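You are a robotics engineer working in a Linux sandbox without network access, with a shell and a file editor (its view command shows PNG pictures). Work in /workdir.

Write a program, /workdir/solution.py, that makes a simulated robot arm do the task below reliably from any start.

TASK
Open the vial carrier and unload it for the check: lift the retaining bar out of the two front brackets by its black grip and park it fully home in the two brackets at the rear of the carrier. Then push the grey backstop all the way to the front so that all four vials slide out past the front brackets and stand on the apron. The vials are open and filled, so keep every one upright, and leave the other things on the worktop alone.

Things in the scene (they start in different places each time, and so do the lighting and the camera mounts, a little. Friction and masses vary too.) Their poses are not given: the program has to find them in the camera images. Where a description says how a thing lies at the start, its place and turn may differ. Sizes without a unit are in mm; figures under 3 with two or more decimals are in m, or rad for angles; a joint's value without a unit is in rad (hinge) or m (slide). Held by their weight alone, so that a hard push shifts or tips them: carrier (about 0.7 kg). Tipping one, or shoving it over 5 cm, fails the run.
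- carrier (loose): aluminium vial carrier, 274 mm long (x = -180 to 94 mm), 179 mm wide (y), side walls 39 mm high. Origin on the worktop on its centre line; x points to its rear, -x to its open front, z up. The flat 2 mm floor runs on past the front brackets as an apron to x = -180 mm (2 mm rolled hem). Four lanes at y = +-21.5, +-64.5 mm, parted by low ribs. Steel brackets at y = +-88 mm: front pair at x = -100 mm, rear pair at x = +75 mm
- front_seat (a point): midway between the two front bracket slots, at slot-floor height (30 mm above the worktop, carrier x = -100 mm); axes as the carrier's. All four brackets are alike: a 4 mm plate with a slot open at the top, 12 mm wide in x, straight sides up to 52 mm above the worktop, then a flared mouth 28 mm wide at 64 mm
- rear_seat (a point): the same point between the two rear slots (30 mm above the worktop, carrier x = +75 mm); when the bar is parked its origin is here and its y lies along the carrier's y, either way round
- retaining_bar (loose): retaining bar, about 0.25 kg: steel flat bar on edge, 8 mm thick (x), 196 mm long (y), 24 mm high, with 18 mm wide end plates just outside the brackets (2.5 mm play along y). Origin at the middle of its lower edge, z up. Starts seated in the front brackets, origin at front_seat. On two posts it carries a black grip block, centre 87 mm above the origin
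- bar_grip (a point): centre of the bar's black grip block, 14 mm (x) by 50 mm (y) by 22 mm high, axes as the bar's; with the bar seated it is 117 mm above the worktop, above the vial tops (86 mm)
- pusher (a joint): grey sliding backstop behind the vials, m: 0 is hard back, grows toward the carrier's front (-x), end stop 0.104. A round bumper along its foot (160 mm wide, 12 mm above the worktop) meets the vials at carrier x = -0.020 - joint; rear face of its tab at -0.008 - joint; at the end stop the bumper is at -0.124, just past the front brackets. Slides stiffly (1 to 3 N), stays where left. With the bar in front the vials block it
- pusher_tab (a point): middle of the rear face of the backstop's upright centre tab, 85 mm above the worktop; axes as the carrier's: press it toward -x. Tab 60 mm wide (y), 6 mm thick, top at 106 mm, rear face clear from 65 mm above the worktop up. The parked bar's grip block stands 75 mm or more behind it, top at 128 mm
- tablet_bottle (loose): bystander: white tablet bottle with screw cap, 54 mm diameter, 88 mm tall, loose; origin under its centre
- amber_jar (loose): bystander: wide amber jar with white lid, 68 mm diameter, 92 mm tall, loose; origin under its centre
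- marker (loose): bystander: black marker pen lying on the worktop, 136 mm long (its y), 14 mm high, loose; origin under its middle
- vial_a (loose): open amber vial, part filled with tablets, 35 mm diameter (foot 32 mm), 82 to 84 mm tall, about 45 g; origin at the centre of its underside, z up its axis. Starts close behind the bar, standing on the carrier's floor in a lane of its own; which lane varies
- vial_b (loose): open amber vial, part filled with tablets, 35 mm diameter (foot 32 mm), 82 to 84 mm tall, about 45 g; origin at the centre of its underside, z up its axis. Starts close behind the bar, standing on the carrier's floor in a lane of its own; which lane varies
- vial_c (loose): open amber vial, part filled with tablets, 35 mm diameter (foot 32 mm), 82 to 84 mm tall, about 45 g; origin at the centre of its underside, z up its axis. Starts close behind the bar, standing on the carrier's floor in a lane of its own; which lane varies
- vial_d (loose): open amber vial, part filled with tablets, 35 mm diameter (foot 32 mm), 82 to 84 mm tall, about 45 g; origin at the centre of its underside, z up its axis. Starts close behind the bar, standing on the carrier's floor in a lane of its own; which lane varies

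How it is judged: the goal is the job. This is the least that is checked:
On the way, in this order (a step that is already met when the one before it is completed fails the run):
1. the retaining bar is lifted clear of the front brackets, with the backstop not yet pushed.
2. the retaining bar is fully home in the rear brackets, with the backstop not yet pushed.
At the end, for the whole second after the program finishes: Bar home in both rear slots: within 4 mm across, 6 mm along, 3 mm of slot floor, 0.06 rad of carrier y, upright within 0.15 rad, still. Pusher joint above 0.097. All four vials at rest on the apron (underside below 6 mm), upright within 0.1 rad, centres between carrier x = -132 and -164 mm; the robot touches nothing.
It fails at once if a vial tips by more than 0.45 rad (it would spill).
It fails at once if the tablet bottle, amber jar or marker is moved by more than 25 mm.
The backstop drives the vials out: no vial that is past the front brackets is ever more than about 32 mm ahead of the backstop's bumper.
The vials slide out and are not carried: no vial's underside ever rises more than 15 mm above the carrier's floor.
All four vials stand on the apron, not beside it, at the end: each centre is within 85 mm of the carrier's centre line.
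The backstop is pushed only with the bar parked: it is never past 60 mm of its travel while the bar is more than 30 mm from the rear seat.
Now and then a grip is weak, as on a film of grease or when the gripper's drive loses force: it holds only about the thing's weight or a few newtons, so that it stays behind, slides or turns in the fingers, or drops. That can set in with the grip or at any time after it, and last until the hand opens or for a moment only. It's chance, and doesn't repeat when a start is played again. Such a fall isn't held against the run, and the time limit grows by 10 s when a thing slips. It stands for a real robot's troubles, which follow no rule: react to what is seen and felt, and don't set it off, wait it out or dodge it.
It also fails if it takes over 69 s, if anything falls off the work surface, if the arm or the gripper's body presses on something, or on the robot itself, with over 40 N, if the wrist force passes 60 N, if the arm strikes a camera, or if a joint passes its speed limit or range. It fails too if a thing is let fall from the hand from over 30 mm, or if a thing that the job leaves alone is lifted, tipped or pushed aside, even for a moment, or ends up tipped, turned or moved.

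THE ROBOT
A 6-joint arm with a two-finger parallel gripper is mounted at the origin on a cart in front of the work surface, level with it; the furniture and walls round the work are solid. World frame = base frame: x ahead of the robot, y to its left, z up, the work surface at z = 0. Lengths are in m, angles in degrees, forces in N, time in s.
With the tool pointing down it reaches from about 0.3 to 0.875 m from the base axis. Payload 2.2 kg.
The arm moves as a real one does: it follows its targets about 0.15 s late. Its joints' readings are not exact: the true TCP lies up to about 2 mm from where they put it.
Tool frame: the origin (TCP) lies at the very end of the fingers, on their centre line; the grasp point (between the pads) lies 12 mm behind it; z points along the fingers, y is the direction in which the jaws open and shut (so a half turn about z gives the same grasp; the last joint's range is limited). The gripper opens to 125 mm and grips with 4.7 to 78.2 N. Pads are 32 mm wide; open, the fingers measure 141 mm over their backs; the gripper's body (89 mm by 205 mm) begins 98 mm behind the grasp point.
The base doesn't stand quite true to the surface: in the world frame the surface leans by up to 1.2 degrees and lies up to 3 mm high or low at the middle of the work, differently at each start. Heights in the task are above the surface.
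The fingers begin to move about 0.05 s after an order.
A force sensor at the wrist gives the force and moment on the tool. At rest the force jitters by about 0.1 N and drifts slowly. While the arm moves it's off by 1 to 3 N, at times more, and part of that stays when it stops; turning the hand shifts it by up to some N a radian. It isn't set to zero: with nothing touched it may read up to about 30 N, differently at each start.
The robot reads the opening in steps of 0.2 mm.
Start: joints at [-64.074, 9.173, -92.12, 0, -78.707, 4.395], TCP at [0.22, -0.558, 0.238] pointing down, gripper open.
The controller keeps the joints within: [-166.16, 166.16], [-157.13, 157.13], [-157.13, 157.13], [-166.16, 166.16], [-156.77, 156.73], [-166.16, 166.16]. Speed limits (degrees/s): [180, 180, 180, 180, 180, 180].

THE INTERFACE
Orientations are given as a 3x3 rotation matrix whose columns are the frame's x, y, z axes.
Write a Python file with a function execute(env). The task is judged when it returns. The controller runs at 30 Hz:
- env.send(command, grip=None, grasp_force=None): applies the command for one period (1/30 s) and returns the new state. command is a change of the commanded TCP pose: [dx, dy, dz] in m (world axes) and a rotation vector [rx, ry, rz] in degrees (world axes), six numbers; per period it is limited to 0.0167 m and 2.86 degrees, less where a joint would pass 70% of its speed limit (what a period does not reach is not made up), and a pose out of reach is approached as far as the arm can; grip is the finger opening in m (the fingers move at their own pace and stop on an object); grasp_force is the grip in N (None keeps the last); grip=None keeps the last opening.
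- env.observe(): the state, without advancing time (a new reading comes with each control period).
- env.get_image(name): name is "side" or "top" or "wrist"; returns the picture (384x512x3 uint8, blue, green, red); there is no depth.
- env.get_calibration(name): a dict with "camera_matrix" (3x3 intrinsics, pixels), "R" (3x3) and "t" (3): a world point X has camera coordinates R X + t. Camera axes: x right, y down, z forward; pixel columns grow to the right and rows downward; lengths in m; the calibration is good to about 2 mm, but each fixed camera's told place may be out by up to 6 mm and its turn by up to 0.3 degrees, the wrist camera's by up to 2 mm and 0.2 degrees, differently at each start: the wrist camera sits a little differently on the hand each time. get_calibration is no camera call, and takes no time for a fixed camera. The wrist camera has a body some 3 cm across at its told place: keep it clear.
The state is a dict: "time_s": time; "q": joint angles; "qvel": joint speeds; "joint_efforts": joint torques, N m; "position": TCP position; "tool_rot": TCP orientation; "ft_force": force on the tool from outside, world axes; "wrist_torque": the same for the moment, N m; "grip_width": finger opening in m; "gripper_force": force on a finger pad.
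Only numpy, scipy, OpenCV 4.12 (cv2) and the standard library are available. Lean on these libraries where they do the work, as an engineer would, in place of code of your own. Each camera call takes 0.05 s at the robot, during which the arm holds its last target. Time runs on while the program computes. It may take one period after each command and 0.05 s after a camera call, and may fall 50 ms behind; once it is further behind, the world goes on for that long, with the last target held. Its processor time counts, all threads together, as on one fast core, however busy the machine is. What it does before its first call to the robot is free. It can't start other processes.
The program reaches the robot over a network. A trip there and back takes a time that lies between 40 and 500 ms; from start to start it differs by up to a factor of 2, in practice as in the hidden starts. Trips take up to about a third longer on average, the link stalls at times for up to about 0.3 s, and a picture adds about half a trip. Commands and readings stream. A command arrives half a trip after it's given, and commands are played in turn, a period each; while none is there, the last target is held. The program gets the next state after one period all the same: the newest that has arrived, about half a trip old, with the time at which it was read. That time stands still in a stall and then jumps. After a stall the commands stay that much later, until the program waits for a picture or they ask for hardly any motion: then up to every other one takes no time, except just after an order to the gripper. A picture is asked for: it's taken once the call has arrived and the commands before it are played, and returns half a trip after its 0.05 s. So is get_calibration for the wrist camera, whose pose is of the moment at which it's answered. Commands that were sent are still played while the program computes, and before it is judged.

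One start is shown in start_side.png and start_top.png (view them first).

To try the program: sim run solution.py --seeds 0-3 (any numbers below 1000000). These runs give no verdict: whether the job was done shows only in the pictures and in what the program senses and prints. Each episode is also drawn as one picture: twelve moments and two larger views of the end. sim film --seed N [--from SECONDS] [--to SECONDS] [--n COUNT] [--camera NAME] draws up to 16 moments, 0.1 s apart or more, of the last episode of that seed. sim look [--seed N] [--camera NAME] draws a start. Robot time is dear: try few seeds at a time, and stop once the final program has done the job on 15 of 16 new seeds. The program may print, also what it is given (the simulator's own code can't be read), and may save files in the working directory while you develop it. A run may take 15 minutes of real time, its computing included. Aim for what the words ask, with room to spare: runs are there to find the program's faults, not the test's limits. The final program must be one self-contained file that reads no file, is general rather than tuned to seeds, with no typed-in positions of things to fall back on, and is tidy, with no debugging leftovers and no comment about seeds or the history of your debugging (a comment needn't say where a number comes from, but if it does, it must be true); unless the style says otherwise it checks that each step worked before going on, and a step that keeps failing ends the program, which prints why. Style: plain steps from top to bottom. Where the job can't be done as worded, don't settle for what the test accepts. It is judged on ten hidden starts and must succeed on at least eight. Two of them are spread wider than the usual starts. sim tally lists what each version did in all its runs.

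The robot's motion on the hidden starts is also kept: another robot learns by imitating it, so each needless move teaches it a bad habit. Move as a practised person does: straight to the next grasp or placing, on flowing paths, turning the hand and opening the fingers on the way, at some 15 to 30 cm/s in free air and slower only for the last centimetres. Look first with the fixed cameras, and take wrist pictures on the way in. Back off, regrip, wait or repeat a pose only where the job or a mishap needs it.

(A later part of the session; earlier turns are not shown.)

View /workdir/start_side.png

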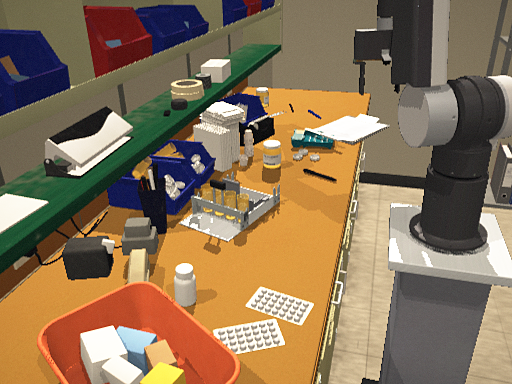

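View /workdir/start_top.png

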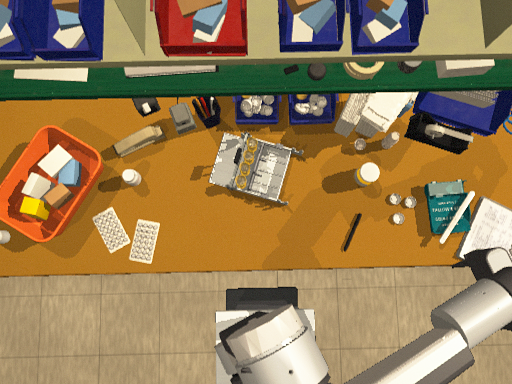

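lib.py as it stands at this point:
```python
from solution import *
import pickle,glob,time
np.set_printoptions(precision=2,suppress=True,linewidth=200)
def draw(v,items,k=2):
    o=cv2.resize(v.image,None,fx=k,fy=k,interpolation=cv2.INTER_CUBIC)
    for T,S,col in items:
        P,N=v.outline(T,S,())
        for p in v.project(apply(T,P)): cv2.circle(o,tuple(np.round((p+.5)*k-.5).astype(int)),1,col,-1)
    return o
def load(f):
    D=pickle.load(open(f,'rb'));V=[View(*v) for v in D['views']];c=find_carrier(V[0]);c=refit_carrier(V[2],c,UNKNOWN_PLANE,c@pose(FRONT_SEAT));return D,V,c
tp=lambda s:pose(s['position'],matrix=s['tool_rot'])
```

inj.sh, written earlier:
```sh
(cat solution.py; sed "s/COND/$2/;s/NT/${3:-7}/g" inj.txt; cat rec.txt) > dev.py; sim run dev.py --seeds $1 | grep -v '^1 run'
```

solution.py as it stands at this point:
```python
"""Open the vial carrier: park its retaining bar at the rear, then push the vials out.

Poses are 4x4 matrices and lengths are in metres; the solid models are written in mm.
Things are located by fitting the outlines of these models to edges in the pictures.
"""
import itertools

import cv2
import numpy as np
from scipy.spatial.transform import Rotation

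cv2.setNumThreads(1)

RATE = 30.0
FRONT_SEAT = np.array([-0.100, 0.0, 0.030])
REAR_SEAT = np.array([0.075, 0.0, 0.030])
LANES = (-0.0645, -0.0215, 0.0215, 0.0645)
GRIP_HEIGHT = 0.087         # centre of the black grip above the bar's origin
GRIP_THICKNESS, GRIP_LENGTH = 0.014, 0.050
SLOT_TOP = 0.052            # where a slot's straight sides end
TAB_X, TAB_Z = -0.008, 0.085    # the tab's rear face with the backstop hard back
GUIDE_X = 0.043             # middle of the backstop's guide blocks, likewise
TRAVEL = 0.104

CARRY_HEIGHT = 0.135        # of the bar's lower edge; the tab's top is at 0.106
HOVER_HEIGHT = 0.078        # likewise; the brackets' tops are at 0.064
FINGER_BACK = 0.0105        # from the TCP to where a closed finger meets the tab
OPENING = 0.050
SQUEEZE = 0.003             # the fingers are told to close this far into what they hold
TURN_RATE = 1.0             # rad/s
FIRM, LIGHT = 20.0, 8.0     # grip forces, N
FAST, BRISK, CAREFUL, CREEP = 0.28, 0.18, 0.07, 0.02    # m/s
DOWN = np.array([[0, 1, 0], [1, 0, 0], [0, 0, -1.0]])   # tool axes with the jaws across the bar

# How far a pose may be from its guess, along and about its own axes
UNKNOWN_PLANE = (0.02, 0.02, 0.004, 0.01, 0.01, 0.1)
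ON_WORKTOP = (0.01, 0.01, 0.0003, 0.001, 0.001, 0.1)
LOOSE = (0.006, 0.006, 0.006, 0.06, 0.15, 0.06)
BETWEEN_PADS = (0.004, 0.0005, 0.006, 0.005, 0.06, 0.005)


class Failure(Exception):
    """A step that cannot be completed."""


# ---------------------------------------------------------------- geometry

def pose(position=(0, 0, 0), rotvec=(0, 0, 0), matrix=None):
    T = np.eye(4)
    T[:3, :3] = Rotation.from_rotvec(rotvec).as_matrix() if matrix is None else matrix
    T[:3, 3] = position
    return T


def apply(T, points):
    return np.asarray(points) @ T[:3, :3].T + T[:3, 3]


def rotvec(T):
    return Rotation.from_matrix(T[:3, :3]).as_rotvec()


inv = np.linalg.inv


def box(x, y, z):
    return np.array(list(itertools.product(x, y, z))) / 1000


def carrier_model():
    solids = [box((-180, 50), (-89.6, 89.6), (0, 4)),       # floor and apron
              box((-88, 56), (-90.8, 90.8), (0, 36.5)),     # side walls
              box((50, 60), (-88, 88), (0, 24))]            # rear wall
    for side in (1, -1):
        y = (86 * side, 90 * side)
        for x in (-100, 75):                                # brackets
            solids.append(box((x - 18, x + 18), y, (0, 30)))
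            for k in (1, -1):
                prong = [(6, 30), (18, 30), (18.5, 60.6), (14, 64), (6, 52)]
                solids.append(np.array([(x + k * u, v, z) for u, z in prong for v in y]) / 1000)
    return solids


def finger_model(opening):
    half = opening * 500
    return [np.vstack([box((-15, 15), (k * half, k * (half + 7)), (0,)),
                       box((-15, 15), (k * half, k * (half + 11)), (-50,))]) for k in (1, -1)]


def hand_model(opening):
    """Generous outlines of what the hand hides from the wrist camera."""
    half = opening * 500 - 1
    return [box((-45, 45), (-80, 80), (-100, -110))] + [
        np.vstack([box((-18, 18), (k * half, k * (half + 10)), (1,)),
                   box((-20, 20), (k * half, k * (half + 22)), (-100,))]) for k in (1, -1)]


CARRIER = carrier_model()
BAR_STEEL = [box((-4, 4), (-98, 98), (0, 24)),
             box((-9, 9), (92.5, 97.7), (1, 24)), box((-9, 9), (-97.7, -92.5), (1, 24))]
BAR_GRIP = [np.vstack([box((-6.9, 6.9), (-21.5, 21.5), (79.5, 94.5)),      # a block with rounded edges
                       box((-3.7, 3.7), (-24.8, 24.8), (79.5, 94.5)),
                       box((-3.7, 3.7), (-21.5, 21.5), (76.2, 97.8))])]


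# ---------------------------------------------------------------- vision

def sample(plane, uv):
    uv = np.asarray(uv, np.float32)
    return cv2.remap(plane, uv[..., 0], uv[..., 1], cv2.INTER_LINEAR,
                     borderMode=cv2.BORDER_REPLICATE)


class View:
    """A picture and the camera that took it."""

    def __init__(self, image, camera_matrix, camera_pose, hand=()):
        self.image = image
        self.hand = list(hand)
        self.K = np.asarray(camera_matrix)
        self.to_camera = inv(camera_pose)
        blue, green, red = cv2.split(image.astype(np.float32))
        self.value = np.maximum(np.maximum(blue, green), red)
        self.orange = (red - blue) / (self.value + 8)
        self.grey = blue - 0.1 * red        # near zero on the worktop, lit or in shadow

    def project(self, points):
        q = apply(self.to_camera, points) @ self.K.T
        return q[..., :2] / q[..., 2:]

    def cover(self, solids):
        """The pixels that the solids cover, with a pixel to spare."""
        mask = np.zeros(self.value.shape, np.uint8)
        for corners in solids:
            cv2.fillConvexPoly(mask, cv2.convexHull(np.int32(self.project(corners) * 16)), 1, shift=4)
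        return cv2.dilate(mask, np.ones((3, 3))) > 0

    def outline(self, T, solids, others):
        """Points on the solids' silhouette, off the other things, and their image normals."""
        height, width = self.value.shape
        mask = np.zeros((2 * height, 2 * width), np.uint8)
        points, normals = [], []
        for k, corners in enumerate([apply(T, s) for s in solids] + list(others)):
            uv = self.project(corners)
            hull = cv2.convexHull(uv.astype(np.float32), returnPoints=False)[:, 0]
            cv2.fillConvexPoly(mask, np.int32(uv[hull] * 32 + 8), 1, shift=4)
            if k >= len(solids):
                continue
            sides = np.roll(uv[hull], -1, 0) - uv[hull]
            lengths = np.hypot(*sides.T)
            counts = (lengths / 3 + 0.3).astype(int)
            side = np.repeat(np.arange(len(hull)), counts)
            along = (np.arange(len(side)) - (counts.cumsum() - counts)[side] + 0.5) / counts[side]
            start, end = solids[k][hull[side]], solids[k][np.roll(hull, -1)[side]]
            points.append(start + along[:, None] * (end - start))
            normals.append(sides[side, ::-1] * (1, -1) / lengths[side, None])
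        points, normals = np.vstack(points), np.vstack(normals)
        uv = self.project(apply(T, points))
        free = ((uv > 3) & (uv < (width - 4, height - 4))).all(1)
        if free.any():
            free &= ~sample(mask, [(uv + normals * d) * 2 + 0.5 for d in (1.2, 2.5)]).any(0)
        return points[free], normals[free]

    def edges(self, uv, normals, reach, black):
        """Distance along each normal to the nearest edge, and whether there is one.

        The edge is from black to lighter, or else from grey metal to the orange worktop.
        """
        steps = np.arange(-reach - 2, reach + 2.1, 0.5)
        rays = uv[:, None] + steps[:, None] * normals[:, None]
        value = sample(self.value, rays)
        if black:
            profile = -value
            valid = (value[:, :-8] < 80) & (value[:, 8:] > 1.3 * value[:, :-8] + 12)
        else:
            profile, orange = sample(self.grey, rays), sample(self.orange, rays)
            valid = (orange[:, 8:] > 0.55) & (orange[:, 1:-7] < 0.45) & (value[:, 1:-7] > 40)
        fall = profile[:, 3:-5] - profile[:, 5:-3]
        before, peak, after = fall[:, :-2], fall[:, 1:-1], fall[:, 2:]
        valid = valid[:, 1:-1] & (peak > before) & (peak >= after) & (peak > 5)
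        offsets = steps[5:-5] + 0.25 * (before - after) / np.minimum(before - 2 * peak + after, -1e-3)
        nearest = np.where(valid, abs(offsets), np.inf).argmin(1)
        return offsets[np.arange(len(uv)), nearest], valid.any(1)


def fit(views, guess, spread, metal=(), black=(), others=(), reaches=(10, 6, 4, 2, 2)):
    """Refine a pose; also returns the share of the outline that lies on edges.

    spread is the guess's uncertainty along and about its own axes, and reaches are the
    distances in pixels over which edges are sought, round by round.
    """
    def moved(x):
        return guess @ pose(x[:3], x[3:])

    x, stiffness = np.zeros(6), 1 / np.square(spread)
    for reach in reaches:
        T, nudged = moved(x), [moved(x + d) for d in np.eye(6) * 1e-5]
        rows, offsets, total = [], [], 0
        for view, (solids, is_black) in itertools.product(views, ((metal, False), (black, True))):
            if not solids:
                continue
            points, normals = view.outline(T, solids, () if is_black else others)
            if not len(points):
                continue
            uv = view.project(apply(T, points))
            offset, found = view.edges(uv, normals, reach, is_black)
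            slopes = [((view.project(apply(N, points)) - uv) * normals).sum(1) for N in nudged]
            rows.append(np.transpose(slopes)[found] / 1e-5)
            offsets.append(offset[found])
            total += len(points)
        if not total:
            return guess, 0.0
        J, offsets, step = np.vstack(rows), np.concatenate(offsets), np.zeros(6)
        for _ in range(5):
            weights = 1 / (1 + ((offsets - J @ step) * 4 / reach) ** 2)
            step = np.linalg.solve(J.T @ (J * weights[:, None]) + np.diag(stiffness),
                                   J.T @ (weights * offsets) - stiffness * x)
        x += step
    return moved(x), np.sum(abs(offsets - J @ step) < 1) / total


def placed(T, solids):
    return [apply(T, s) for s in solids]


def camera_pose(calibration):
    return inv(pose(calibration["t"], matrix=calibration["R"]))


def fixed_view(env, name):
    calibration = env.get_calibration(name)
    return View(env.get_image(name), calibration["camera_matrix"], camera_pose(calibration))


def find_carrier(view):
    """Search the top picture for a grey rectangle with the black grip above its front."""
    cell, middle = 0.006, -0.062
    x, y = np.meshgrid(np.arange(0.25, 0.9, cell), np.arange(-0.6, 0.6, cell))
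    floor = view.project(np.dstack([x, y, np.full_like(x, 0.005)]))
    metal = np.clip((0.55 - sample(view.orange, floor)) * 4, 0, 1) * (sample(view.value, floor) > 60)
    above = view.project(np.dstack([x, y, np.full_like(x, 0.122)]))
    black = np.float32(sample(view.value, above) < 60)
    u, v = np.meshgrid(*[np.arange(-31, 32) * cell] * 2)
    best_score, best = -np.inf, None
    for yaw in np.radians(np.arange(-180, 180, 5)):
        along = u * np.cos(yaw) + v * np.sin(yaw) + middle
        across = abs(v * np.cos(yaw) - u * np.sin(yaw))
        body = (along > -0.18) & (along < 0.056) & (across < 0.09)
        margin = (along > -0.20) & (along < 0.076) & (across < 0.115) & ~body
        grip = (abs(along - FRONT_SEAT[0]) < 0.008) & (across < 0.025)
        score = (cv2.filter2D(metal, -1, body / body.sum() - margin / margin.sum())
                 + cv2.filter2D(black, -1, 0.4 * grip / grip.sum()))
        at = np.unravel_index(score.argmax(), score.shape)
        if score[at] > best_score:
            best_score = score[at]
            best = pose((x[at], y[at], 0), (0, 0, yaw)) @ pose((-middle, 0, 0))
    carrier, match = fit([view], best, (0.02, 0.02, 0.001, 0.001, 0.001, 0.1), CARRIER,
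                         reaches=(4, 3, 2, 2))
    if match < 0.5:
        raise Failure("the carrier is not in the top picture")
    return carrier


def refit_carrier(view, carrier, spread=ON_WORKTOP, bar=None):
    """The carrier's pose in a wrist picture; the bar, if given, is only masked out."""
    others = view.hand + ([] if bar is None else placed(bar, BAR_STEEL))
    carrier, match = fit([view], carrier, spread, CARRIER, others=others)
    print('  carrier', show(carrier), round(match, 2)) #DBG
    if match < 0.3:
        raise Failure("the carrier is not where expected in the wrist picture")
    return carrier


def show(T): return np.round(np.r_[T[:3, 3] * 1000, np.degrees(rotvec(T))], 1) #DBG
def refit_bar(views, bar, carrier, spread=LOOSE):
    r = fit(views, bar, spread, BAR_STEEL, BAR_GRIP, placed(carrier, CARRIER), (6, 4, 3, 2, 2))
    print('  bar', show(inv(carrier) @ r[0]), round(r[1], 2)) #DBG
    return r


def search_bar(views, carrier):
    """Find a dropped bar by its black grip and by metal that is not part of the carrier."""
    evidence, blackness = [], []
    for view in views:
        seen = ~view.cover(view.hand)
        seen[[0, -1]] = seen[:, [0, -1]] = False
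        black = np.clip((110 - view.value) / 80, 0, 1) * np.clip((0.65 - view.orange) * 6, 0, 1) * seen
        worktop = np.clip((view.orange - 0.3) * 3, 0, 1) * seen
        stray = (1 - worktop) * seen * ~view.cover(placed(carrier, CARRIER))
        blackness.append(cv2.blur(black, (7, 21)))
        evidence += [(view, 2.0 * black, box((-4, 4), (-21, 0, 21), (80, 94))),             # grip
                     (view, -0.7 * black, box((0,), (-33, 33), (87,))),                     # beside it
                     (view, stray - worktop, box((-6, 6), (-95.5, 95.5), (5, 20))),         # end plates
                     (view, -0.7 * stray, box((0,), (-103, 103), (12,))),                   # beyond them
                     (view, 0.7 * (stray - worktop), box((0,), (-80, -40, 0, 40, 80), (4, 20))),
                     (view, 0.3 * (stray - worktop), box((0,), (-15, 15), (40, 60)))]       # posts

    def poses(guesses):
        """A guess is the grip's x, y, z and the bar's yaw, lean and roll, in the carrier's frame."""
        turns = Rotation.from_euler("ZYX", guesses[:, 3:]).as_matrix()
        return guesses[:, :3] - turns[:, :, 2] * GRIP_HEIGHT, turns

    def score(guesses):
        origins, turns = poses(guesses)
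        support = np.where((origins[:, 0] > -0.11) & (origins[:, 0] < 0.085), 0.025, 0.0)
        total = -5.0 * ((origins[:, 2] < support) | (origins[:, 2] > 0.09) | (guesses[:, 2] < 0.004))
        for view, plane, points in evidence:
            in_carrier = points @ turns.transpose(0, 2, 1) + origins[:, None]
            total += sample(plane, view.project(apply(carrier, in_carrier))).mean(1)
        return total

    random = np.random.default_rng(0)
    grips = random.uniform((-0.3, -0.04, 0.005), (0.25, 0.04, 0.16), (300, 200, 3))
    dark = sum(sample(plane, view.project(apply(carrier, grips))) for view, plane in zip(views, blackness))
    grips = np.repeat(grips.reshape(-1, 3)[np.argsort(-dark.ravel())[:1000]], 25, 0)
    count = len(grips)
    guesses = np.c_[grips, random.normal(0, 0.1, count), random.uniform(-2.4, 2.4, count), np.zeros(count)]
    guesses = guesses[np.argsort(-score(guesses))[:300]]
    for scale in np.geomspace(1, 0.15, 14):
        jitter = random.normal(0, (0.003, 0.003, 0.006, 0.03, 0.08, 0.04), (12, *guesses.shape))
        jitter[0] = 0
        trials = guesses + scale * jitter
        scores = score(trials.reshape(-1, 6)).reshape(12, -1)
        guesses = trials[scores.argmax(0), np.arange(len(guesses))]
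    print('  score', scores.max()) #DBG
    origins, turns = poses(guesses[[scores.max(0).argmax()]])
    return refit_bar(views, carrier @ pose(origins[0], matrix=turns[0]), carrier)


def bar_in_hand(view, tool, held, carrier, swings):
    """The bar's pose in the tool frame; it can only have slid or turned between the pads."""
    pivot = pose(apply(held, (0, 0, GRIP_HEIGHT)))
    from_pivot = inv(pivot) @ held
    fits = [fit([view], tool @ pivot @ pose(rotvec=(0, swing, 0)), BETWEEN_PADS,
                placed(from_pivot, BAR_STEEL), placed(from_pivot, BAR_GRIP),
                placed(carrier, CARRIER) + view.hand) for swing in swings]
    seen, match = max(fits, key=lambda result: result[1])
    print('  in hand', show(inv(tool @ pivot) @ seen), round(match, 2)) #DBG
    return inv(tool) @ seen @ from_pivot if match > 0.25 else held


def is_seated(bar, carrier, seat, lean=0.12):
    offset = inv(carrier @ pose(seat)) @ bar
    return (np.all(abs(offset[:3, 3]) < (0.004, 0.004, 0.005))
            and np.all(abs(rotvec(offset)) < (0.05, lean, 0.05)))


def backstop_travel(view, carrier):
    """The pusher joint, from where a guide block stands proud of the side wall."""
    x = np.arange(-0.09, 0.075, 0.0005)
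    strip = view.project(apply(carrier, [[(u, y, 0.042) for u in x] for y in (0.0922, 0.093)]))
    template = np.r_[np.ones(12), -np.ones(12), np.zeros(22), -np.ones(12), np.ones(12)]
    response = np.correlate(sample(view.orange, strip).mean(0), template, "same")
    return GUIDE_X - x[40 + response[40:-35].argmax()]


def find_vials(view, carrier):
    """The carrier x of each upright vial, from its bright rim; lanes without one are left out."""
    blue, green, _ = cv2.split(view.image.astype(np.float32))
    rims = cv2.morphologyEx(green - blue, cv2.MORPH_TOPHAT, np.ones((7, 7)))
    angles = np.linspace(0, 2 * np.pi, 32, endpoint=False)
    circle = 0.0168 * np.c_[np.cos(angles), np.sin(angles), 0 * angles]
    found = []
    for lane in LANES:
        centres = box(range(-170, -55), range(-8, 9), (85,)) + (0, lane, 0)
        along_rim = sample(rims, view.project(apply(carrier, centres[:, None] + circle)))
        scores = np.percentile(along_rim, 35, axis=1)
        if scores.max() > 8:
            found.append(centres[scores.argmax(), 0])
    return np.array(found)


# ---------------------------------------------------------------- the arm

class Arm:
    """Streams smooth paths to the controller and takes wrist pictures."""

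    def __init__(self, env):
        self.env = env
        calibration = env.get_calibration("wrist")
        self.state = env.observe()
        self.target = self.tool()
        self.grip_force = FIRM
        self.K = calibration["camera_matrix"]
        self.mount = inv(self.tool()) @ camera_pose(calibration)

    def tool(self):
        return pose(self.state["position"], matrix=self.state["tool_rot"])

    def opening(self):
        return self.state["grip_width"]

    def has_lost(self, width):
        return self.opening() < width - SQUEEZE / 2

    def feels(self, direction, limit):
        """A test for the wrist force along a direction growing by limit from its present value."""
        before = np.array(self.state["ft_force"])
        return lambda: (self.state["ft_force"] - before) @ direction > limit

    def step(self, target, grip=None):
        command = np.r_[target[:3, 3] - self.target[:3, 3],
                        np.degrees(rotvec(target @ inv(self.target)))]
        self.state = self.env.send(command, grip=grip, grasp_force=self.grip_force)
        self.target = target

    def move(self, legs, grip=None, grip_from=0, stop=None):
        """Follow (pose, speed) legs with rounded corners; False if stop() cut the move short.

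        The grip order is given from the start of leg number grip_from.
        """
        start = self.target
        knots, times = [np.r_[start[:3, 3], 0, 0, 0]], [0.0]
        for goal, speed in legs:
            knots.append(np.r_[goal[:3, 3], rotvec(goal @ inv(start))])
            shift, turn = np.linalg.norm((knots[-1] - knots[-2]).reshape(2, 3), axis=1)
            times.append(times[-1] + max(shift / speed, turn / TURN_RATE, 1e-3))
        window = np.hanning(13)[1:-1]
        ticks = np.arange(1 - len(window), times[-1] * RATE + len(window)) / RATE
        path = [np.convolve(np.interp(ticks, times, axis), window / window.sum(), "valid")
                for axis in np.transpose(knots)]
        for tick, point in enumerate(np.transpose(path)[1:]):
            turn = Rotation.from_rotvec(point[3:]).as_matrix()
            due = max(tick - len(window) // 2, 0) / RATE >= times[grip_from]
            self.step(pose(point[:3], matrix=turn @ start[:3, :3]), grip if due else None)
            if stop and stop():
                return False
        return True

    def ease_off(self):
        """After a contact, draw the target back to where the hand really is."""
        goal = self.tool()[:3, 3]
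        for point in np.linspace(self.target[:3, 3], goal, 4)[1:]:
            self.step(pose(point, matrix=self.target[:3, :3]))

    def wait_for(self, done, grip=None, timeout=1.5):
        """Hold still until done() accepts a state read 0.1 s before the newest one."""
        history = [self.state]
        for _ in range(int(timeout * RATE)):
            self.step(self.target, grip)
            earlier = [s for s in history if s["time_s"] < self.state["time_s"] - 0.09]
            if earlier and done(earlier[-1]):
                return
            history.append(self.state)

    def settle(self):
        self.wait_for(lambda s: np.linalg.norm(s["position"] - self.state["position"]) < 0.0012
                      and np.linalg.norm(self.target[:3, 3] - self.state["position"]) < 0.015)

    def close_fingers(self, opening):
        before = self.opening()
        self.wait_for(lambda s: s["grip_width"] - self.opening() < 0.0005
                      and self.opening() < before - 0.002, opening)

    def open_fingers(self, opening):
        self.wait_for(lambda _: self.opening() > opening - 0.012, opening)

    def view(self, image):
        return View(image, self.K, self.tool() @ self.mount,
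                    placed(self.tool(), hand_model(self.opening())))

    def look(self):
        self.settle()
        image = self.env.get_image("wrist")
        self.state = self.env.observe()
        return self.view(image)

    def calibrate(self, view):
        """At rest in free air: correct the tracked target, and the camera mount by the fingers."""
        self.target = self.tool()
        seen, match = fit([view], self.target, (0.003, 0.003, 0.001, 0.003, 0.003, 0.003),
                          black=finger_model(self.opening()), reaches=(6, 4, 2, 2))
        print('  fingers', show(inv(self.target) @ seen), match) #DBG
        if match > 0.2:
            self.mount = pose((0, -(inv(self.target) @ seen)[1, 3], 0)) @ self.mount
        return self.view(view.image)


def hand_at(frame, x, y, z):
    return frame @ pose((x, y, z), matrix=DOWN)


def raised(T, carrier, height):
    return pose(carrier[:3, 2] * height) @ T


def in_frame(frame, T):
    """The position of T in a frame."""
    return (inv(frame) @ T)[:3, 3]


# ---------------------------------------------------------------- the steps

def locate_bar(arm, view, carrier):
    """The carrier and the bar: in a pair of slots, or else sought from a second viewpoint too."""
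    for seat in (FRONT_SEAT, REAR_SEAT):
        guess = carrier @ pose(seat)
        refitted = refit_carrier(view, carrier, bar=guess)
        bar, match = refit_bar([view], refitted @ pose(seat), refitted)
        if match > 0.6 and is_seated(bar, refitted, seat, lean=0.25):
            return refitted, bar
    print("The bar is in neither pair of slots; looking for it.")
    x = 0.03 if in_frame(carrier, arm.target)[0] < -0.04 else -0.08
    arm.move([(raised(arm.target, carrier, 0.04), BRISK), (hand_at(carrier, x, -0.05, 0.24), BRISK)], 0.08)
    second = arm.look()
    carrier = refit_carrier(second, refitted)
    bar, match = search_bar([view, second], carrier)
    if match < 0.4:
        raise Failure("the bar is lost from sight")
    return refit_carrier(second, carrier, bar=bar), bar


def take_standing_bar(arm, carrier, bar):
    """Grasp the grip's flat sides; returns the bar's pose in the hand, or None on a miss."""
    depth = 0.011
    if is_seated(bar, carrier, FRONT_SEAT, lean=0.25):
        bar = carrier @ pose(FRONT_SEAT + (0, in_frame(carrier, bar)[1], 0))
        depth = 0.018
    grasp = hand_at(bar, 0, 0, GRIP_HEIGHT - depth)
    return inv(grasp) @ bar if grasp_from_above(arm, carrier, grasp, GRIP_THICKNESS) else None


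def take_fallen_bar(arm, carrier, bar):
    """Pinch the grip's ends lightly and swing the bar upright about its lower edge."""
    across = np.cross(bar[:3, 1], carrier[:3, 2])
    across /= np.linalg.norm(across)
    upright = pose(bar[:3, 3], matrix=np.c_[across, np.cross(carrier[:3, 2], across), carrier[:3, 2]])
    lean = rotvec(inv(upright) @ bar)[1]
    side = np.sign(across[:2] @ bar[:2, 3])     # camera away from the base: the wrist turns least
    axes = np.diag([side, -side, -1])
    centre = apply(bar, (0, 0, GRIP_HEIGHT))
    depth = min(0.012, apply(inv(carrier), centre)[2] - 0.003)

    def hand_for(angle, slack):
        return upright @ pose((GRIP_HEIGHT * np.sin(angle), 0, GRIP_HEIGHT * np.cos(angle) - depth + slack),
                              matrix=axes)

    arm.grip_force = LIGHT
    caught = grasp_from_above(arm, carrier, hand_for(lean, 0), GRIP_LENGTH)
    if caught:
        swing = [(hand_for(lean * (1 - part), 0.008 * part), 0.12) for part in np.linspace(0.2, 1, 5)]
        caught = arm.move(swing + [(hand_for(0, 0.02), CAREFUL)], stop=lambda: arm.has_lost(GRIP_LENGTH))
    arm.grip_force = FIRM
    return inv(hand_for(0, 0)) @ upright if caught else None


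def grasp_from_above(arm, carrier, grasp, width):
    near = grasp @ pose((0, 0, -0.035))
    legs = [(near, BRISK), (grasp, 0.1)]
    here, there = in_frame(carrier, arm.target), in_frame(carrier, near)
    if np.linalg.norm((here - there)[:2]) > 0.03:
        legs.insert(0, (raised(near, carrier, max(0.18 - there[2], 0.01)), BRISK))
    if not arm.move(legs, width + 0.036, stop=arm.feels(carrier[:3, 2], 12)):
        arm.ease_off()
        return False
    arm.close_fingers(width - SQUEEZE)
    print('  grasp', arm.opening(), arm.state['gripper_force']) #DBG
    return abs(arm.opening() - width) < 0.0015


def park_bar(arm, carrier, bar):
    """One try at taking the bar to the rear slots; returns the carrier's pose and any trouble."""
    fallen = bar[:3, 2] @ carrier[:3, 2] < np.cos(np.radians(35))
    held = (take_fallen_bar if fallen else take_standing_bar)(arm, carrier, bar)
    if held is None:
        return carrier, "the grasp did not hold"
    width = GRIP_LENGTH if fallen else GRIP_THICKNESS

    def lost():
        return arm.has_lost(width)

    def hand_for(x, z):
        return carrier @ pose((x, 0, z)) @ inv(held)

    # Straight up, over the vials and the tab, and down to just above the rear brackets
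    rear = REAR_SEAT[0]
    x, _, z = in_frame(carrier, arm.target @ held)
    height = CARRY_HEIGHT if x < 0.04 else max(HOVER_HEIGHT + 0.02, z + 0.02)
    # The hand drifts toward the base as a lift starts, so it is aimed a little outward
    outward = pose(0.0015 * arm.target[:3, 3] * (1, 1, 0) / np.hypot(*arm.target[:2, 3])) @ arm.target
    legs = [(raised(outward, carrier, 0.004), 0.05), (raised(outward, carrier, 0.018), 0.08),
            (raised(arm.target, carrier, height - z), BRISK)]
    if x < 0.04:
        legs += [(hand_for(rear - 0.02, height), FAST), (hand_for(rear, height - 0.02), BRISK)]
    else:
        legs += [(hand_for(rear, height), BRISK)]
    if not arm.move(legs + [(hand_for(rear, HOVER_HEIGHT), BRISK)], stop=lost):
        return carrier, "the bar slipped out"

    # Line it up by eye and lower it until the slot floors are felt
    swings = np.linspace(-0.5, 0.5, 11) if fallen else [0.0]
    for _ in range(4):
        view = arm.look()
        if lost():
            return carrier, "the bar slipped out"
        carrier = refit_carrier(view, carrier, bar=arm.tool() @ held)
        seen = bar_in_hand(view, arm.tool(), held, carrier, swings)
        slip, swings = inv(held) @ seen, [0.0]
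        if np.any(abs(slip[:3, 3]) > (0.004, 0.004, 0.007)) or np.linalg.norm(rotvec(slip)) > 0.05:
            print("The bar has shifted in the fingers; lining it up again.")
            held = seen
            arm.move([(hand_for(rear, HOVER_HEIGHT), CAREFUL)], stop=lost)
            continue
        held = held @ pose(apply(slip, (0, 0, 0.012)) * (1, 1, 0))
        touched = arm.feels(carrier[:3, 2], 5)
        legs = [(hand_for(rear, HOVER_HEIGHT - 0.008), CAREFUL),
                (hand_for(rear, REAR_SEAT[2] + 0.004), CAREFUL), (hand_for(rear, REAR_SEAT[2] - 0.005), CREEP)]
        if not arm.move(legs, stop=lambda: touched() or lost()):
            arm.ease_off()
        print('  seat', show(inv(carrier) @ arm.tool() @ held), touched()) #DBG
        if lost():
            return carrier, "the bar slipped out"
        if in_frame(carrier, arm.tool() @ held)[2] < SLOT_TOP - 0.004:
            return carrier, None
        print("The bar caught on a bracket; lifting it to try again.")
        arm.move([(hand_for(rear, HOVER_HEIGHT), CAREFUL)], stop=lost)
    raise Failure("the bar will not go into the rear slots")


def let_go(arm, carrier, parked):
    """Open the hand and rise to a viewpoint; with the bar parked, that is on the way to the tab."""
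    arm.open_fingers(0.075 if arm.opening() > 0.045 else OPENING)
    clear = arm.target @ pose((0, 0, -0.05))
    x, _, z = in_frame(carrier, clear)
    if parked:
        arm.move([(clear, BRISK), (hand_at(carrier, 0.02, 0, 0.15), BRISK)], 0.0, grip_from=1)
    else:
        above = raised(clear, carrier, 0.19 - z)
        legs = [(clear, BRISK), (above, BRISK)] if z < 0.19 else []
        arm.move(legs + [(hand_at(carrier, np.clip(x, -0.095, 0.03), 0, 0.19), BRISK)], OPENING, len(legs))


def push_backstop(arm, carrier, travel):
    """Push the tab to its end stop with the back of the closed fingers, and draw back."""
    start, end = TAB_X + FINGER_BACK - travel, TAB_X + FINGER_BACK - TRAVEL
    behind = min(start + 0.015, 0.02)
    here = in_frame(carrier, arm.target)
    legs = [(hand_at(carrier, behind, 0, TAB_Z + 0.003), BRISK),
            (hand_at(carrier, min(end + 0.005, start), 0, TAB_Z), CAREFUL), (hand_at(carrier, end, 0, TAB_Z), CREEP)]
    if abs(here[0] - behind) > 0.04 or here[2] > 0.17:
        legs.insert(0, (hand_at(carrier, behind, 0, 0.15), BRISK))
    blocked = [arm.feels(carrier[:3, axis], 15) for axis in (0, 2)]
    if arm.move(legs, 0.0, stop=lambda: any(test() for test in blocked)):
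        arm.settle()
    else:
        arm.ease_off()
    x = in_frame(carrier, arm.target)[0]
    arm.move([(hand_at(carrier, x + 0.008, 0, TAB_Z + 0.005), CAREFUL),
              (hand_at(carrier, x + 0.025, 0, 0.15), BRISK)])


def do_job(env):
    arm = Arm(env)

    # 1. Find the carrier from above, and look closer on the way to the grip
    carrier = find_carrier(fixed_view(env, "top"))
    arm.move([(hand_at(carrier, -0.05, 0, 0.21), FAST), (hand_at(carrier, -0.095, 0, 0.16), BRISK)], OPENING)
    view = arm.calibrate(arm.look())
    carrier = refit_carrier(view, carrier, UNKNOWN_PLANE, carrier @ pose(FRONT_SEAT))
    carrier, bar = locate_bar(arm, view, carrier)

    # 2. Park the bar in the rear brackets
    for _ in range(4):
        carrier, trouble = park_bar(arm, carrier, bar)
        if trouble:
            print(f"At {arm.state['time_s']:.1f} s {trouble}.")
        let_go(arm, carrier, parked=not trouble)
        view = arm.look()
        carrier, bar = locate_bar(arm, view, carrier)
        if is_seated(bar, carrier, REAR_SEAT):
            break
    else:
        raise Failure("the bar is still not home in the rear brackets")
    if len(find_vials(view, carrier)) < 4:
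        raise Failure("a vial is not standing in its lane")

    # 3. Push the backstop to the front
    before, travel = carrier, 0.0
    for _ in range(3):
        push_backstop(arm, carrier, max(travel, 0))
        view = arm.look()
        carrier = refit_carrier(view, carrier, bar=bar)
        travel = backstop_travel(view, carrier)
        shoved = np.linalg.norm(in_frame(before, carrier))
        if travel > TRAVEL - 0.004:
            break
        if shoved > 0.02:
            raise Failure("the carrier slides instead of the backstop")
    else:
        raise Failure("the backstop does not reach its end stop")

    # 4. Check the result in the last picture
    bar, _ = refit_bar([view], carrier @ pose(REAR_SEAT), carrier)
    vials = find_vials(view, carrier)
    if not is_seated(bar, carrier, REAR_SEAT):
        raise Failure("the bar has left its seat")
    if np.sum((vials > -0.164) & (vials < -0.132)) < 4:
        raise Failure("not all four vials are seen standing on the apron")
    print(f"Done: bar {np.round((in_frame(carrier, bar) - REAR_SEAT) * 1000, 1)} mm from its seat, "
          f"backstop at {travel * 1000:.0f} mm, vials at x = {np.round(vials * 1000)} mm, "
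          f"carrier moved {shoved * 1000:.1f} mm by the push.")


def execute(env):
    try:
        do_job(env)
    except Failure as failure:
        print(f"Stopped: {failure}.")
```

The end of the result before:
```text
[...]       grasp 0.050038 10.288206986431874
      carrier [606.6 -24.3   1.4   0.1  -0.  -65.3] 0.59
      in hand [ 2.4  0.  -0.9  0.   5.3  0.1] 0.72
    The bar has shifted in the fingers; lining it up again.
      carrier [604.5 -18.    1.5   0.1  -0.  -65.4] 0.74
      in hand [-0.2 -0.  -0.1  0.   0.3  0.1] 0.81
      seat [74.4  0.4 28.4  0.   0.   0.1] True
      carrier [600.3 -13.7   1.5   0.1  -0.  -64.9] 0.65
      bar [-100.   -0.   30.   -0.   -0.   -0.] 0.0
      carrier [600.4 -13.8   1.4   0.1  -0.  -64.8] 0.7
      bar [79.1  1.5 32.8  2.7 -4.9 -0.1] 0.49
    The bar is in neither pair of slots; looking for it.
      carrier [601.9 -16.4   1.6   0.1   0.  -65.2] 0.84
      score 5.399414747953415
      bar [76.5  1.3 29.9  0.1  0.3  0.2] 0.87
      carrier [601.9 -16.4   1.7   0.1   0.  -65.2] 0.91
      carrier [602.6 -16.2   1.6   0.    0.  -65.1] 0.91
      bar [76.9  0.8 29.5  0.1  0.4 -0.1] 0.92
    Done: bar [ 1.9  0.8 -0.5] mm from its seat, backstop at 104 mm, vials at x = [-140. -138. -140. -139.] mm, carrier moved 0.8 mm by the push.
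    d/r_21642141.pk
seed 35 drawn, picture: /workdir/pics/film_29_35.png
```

```bash
cd /workdir; python3 - <<'E'
from lib import *
D,V,c=load('d/r_21630761.pk');O=[V[4].image]
o=V[4].image.copy();o[V[4].cover(V[4].hand)]//=2;o[V[4].cover(V[4].hand),2]+=60;O.append(o)
D,V,c=load('d/r_21622092.pk');O+=[V[-2].image,V[-1].image]
cv2.imwrite('a.png',np.vstack([np.hstack(O[:2]),np.hstack(O[2:])]))
E
```

View /workdir/a.png

```text
  carrier [580.3  81.7   0.3  -0.9   0.1 -97.3] 0.94
  carrier [513.7 -30.2   2.6   0.5  -0.5 -87.4] 0.91
```

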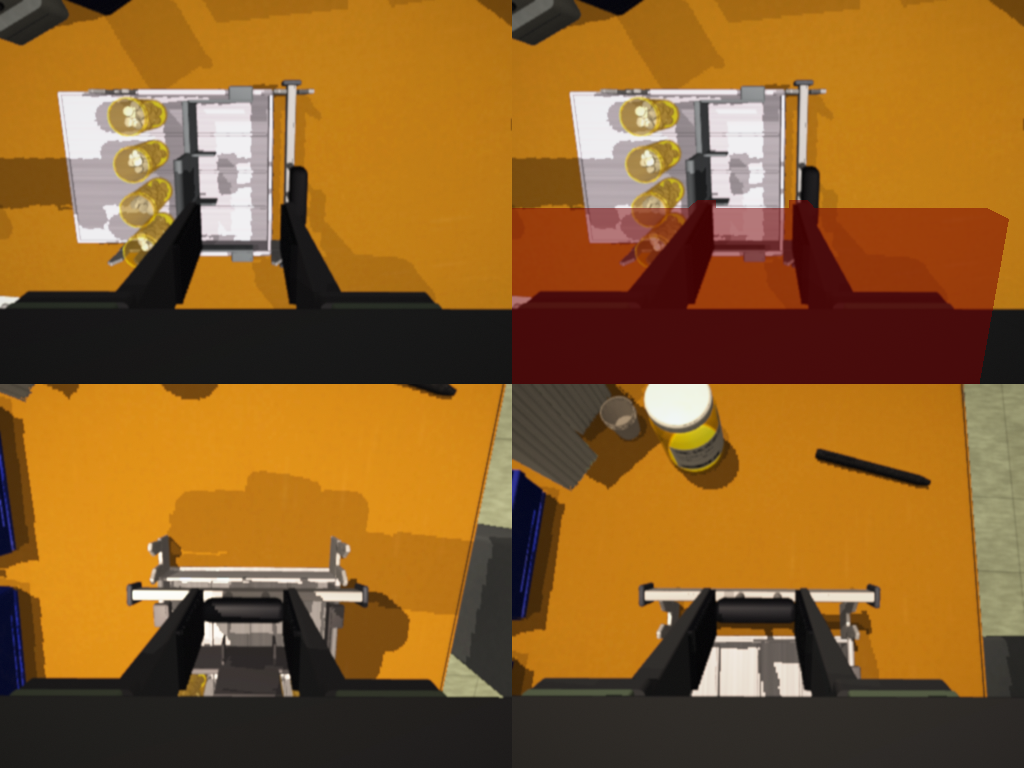

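```bash
cd /workdir; python3 - <<'E'
s=open('solution.py').read()
def rep(a,b):
    global s
    assert a in s,a
    s=s.replace(a,b)
rep("box((-45, 45), (-80, 80), (-100, -110))","box((-45, 22), (-100, 100), (-100, -110))")
rep('''        self.image = image
        self.hand = list(hand)
''','''        self.image = image
''')
rep('''        self.grey = blue - 0.1 * red        # near zero on the worktop, lit or in shadow
''','''        self.grey = blue - 0.1 * red        # near zero on the worktop, lit or in shadow
        self.hidden = self.cover(hand)
''')
rep('''            free &= ~sample(mask, [(uv + normals * d) * 2 + 0.5 for d in (1.2, 2.5)]).any(0)
''','''            free &= ~sample(mask, [(uv + normals * d) * 2 + 0.5 for d in (1.2, 2.5)]).any(0)
            free &= sample(self.hidden, [uv])[0] == 0
''')
rep("return cv2.dilate(mask, np.ones((3, 3))) > 0","return cv2.dilate(mask, np.ones((3, 3)))")
rep("seen = ~view.cover(view.hand)","seen = view.hidden == 0")
rep("~view.cover(placed(carrier, CARRIER))","(1 - view.cover(placed(carrier, CARRIER)))")
rep("view.hand + ([] if bar is None else placed(bar, BAR_STEEL))","() if bar is None else placed(bar, BAR_STEEL)")
rep("placed(carrier, CARRIER) + view.hand)","placed(carrier, CARRIER))")
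rep('''        along_rim = sample(rims, view.project(apply(carrier, centres[:, None] + circle)))
        scores = np.percentile(along_rim, 35, axis=1)
''','''        uv = view.project(apply(carrier, centres[:, None] + circle))
        hidden = sample(view.hidden, uv) > 0
        ranked = np.sort(np.where(hidden, np.inf, sample(rims, uv)), axis=1)
        visible = (~hidden).sum(1)
        scores = np.where(visible >= 12, ranked[np.arange(len(ranked)), visible // 3], 0)
''')
rep('''        seen, match = fit([view], self.target, (0.003, 0.003, 0.001, 0.003, 0.003, 0.003),
''','''        unmasked = View(view.image, self.K, self.target @ self.mount)
        seen, match = fit([unmasked], self.target, (0.003, 0.003, 0.001, 0.003, 0.003, 0.003),
''')
rep('''    side = np.sign(across[:2] @ bar[:2, 3])     # camera away from the base: the wrist turns least
    axes = np.diag([side, -side, -1])
''','''    axes = np.diag([-1, 1, -1])     # jaws along the bar, camera on the carrier's front side
''')
rep("apply(inv(carrier), centre)[2] - 0.003","apply(inv(carrier), centre)[2] - 0.002")
rep('''    arm.grip_force = LIGHT
    caught = grasp_from_above(arm, carrier, hand_for(lean, 0), GRIP_LENGTH)
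    if caught:
        swing = [(hand_for(lean * (1 - part), 0.008 * part), 0.12) for part in np.linspace(0.2, 1, 5)]
        caught = arm.move(swing + [(hand_for(0, 0.02), CAREFUL)], stop=lambda: arm.has_lost(GRIP_LENGTH))
    arm.grip_force = FIRM
    return inv(hand_for(0, 0)) @ upright if caught else None
''','''    if not grasp_from_above(arm, carrier, hand_for(lean, 0), GRIP_LENGTH, PINCH):
        return None
    swing = [(hand_for(lean * (1 - part), 0.008 * part), 0.1) for part in np.linspace(0.2, 1, 5)]
    for arm.grip_force, legs in ((PINCH, swing[:1]), (LIGHT, swing[1:] + [(hand_for(0, 0.02), CAREFUL)])):
        if not arm.move(legs, stop=lambda: arm.has_lost(GRIP_LENGTH)):
            return None
    arm.grip_force = FIRM
    return inv(hand_for(0, 0)) @ upright
''')
rep('''    for arm.grip_force, legs in ((PINCH, swing[:1]), (LIGHT, swing[1:] + [(hand_for(0, 0.02), CAREFUL)])):
''','''    for force, legs in ((PINCH, swing[:1]), (LIGHT, swing[1:] + [(hand_for(0, 0.02), CAREFUL)])):
        arm.grip_force = force
''')
rep("FIRM, LIGHT = 20.0, 8.0     # grip forces, N","FIRM, PINCH, LIGHT = 20.0, 8.0, 4.7     # grip forces, N")
rep("def grasp_from_above(arm, carrier, grasp, width):\n","def grasp_from_above(arm, carrier, grasp, width, force):\n    \"\"\"Come down along the fingers and close them; True if they stop at the expected width.\"\"\"\n    arm.grip_force = force\n")
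rep("grasp, GRIP_THICKNESS) else","grasp, GRIP_THICKNESS, FIRM) else")
rep("match > 0.6 and is_seated","match > 0.5 and is_seated")
rep('''    carrier, match = fit([view], carrier, spread, CARRIER, others=others)
    print('  carrier', show(carrier), round(match, 2)) #DBG
    if match < 0.3:
        raise Failure("the carrier is not where expected in the wrist picture")
    return carrier
''','''    seen, match = fit([view], carrier, spread, CARRIER, others=others)
    print('  carrier', show(seen), round(match, 2)) #DBG
    if match < 0.3:
        raise Failure("the carrier is not where expected in the wrist picture")
    return seen
''')
rep('''        carrier = refit_carrier(view, carrier, bar=arm.tool() @ held)
        seen = bar_in_hand(view, arm.tool(), held, carrier, swings)
''','''        seen = bar_in_hand(view, arm.tool(), held, carrier, swings)
        carrier = refit_carrier(view, carrier, bar=arm.tool() @ seen)
''')
rep('''    for seat in (FRONT_SEAT, REAR_SEAT):
''','''    rear_first = in_frame(carrier, arm.target)[0] > 0
    for seat in (REAR_SEAT, FRONT_SEAT) if rear_first else (FRONT_SEAT, REAR_SEAT):
''')
open('solution.py','w').write(s)
E
mv d/r_* d/old/
bash inj.sh 31 "p[0]>15"; bash inj.sh 33 "p[0]>70 and p[2]<76"; bash inj.sh 36 "p[0]>35";  bash inj.sh 37 "p[0]>62"; bash inj.sh 38 "p[0]>-10"
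```

```text
seed 31: ran (29.87 s, 1.12 s of it while the program computed)
  peaks (forces smoothed over 0.04 s; joint_speed as a share of its limit): {'wrist_N': 10.81, 'joint_speed': 0.4}
  printed:
      fingers [ 1.6  2.  -1.  -0.   0.   0. ] 0.5673758865248227
      carrier [513.9 -29.9   3.1   0.3  -1.  -87.4] 0.94
      carrier [513.9 -29.9   3.2   0.3  -1.1 -87.4] 0.94
      bar [-100.    -1.5   29.     1.     0.5    0.1] 0.96
      grasp 0.013987 19.99904841184616
    At 7.0 s the bar slipped out.
      carrier [513.9 -30.5   2.9   0.2  -1.1 -87. ] 0.67
      bar [75. -0. 30.  0.  0. -0.] 0.0
      carrier [513.9 -30.5   2.9   0.2  -1.1 -86.9] 0.69
      bar [-100.   -0.   30.   -0.    0.   -0.] 0.0
    The bar is in neither pair of slots; looking for it.
      carrier [513.4 -31.9   3.6   0.3  -1.1 -87.1] 0.69
      score 6.318507790565491
      bar [ 31.8   6.5  55.2   0.5 121.2  -2.6] 0.86
      carrier [513.4 -31.5   3.9   0.3  -1.  -87.1] 0.88
      grasp 0.050038 8.007404208183289
      in hand [-1.9  0.9  7.5 -0.5  1.1 -0.1] 0.83
      carrier [511.9 -35.2   3.7   0.3  -1.  -88.4] 0.74
    The bar has shifted in the fingers; lining it up again.
      in hand [-0.   0.1  0.  -0.1  0.  -0. ] 0.84
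      carrier [512.1 -35.1   3.7   0.3  -1.  -88.3] 0.77
      seat [75.1  0.6 27.5  0.  -0.1  0.1] True
      carrier [512.9 -39.1   3.6   0.3  -1.  -88.6] 0.68
      bar [73.7  1.  25.4  0.9  0.6  0.4] 0.83
      carrier [513.5 -38.    3.7   0.3  -1.1 -88.5] 0.85
      bar [74.2  0.8 28.7  0.6  0.5  0.5] 0.93
    Done: bar [-0.8  0.8 -1.3] mm from its seat, backstop at 103 mm, vials at x = [-136. -139. -138. -137.] mm, carrier moved 1.3 mm by the push.
    d/r_21655942.pk
seed 31 drawn, picture: /workdir/pics/film_30_31.png
seed 33: ran (12.21 s, 0.21 s of it while the program computed)
  peaks (forces smoothed over 0.04 s; joint_speed as a share of its limit): {'wrist_N': 14.84, 'joint_speed': 0.2}
  printed:
      fingers [ 2.3  0.3 -0.9  0.1  0.  -0. ] 0.5673758865248227
      carrier [580.2  81.9   1.3  -1.4  -0.2 -97.4] 0.93
      carrier [580.2  81.9   1.3  -1.4  -0.2 -97.4] 0.92
      bar [-98.7   0.6  28.8   0.1   0.1   0.3] 0.91
      grasp 0.013987 19.96507555246353
      in hand [-1.3  0.3  3.4 -0.   0.9  0.1] 0.76
      carrier [580.7  81.3   1.1  -1.4  -0.2 -97.4] 0.77
      seat [74.6 -0.6 56.  -0.1 -0.   0. ] False
    At 9.2 s the bar slipped out.
      carrier [581.   81.5   1.1  -1.4  -0.2 -97.3] 0.72
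      bar [76.6  0.1 26.9  0.4 -0.6  1. ] 0.68
    Stopped: a vial is not standing in its lane.
    d/r_21659048.pk
seed 33 drawn, picture: /workdir/pics/film_31_33.png
seed 36: ran (1.79 s, 0.22 s of it while the program computed)
  peaks (forces smoothed over 0.04 s; joint_speed as a share of its limit): {'wrist_N': 0.82, 'joint_speed': 0.0}
  printed:
    Stopped: the carrier is not in the top picture.
    d/r_21660516.pk
seed 37: ran (9.99 s, 0.38 s of it while the program computed)
  peaks (forces smoothed over 0.04 s; joint_speed as a share of its limit): {'wrist_N': 4.86, 'joint_speed': 0.18}
  printed:
      fingers [ 0.2 -0.1 -0.5  0.   0.   0. ] 0.5985915492957746
      carrier [616.2 -63.5   2.2  -1.5  -1.  -76.7] 0.94
      carrier [616.2 -63.5   2.2  -1.5  -1.  -76.7] 0.95
      bar [-101.6    1.4   27.8    0.8    1.3   -0.3] 0.8
      grasp 0.013987 19.97568905353546
    At 7.2 s the bar slipped out.
      carrier [616.7 -65.4   2.3  -1.5  -1.  -76.8] 0.71
      bar [76.7 -1.6 27.6  0.7  0.4  0.1] 0.7
    Stopped: a vial is not standing in its lane.
    d/r_21662155.pk
seed 37 drawn, picture: /workdir/pics/film_33_37.png
seed 38: ran (1.78 s, 0.18 s of it while the program computed)
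  peaks (forces smoothed over 0.04 s; joint_speed as a share of its limit): {'wrist_N': 0.82, 'joint_speed': 0.0}
  printed:
    Stopped: the carrier is not in the top picture.
    d/r_21663500.pk
```

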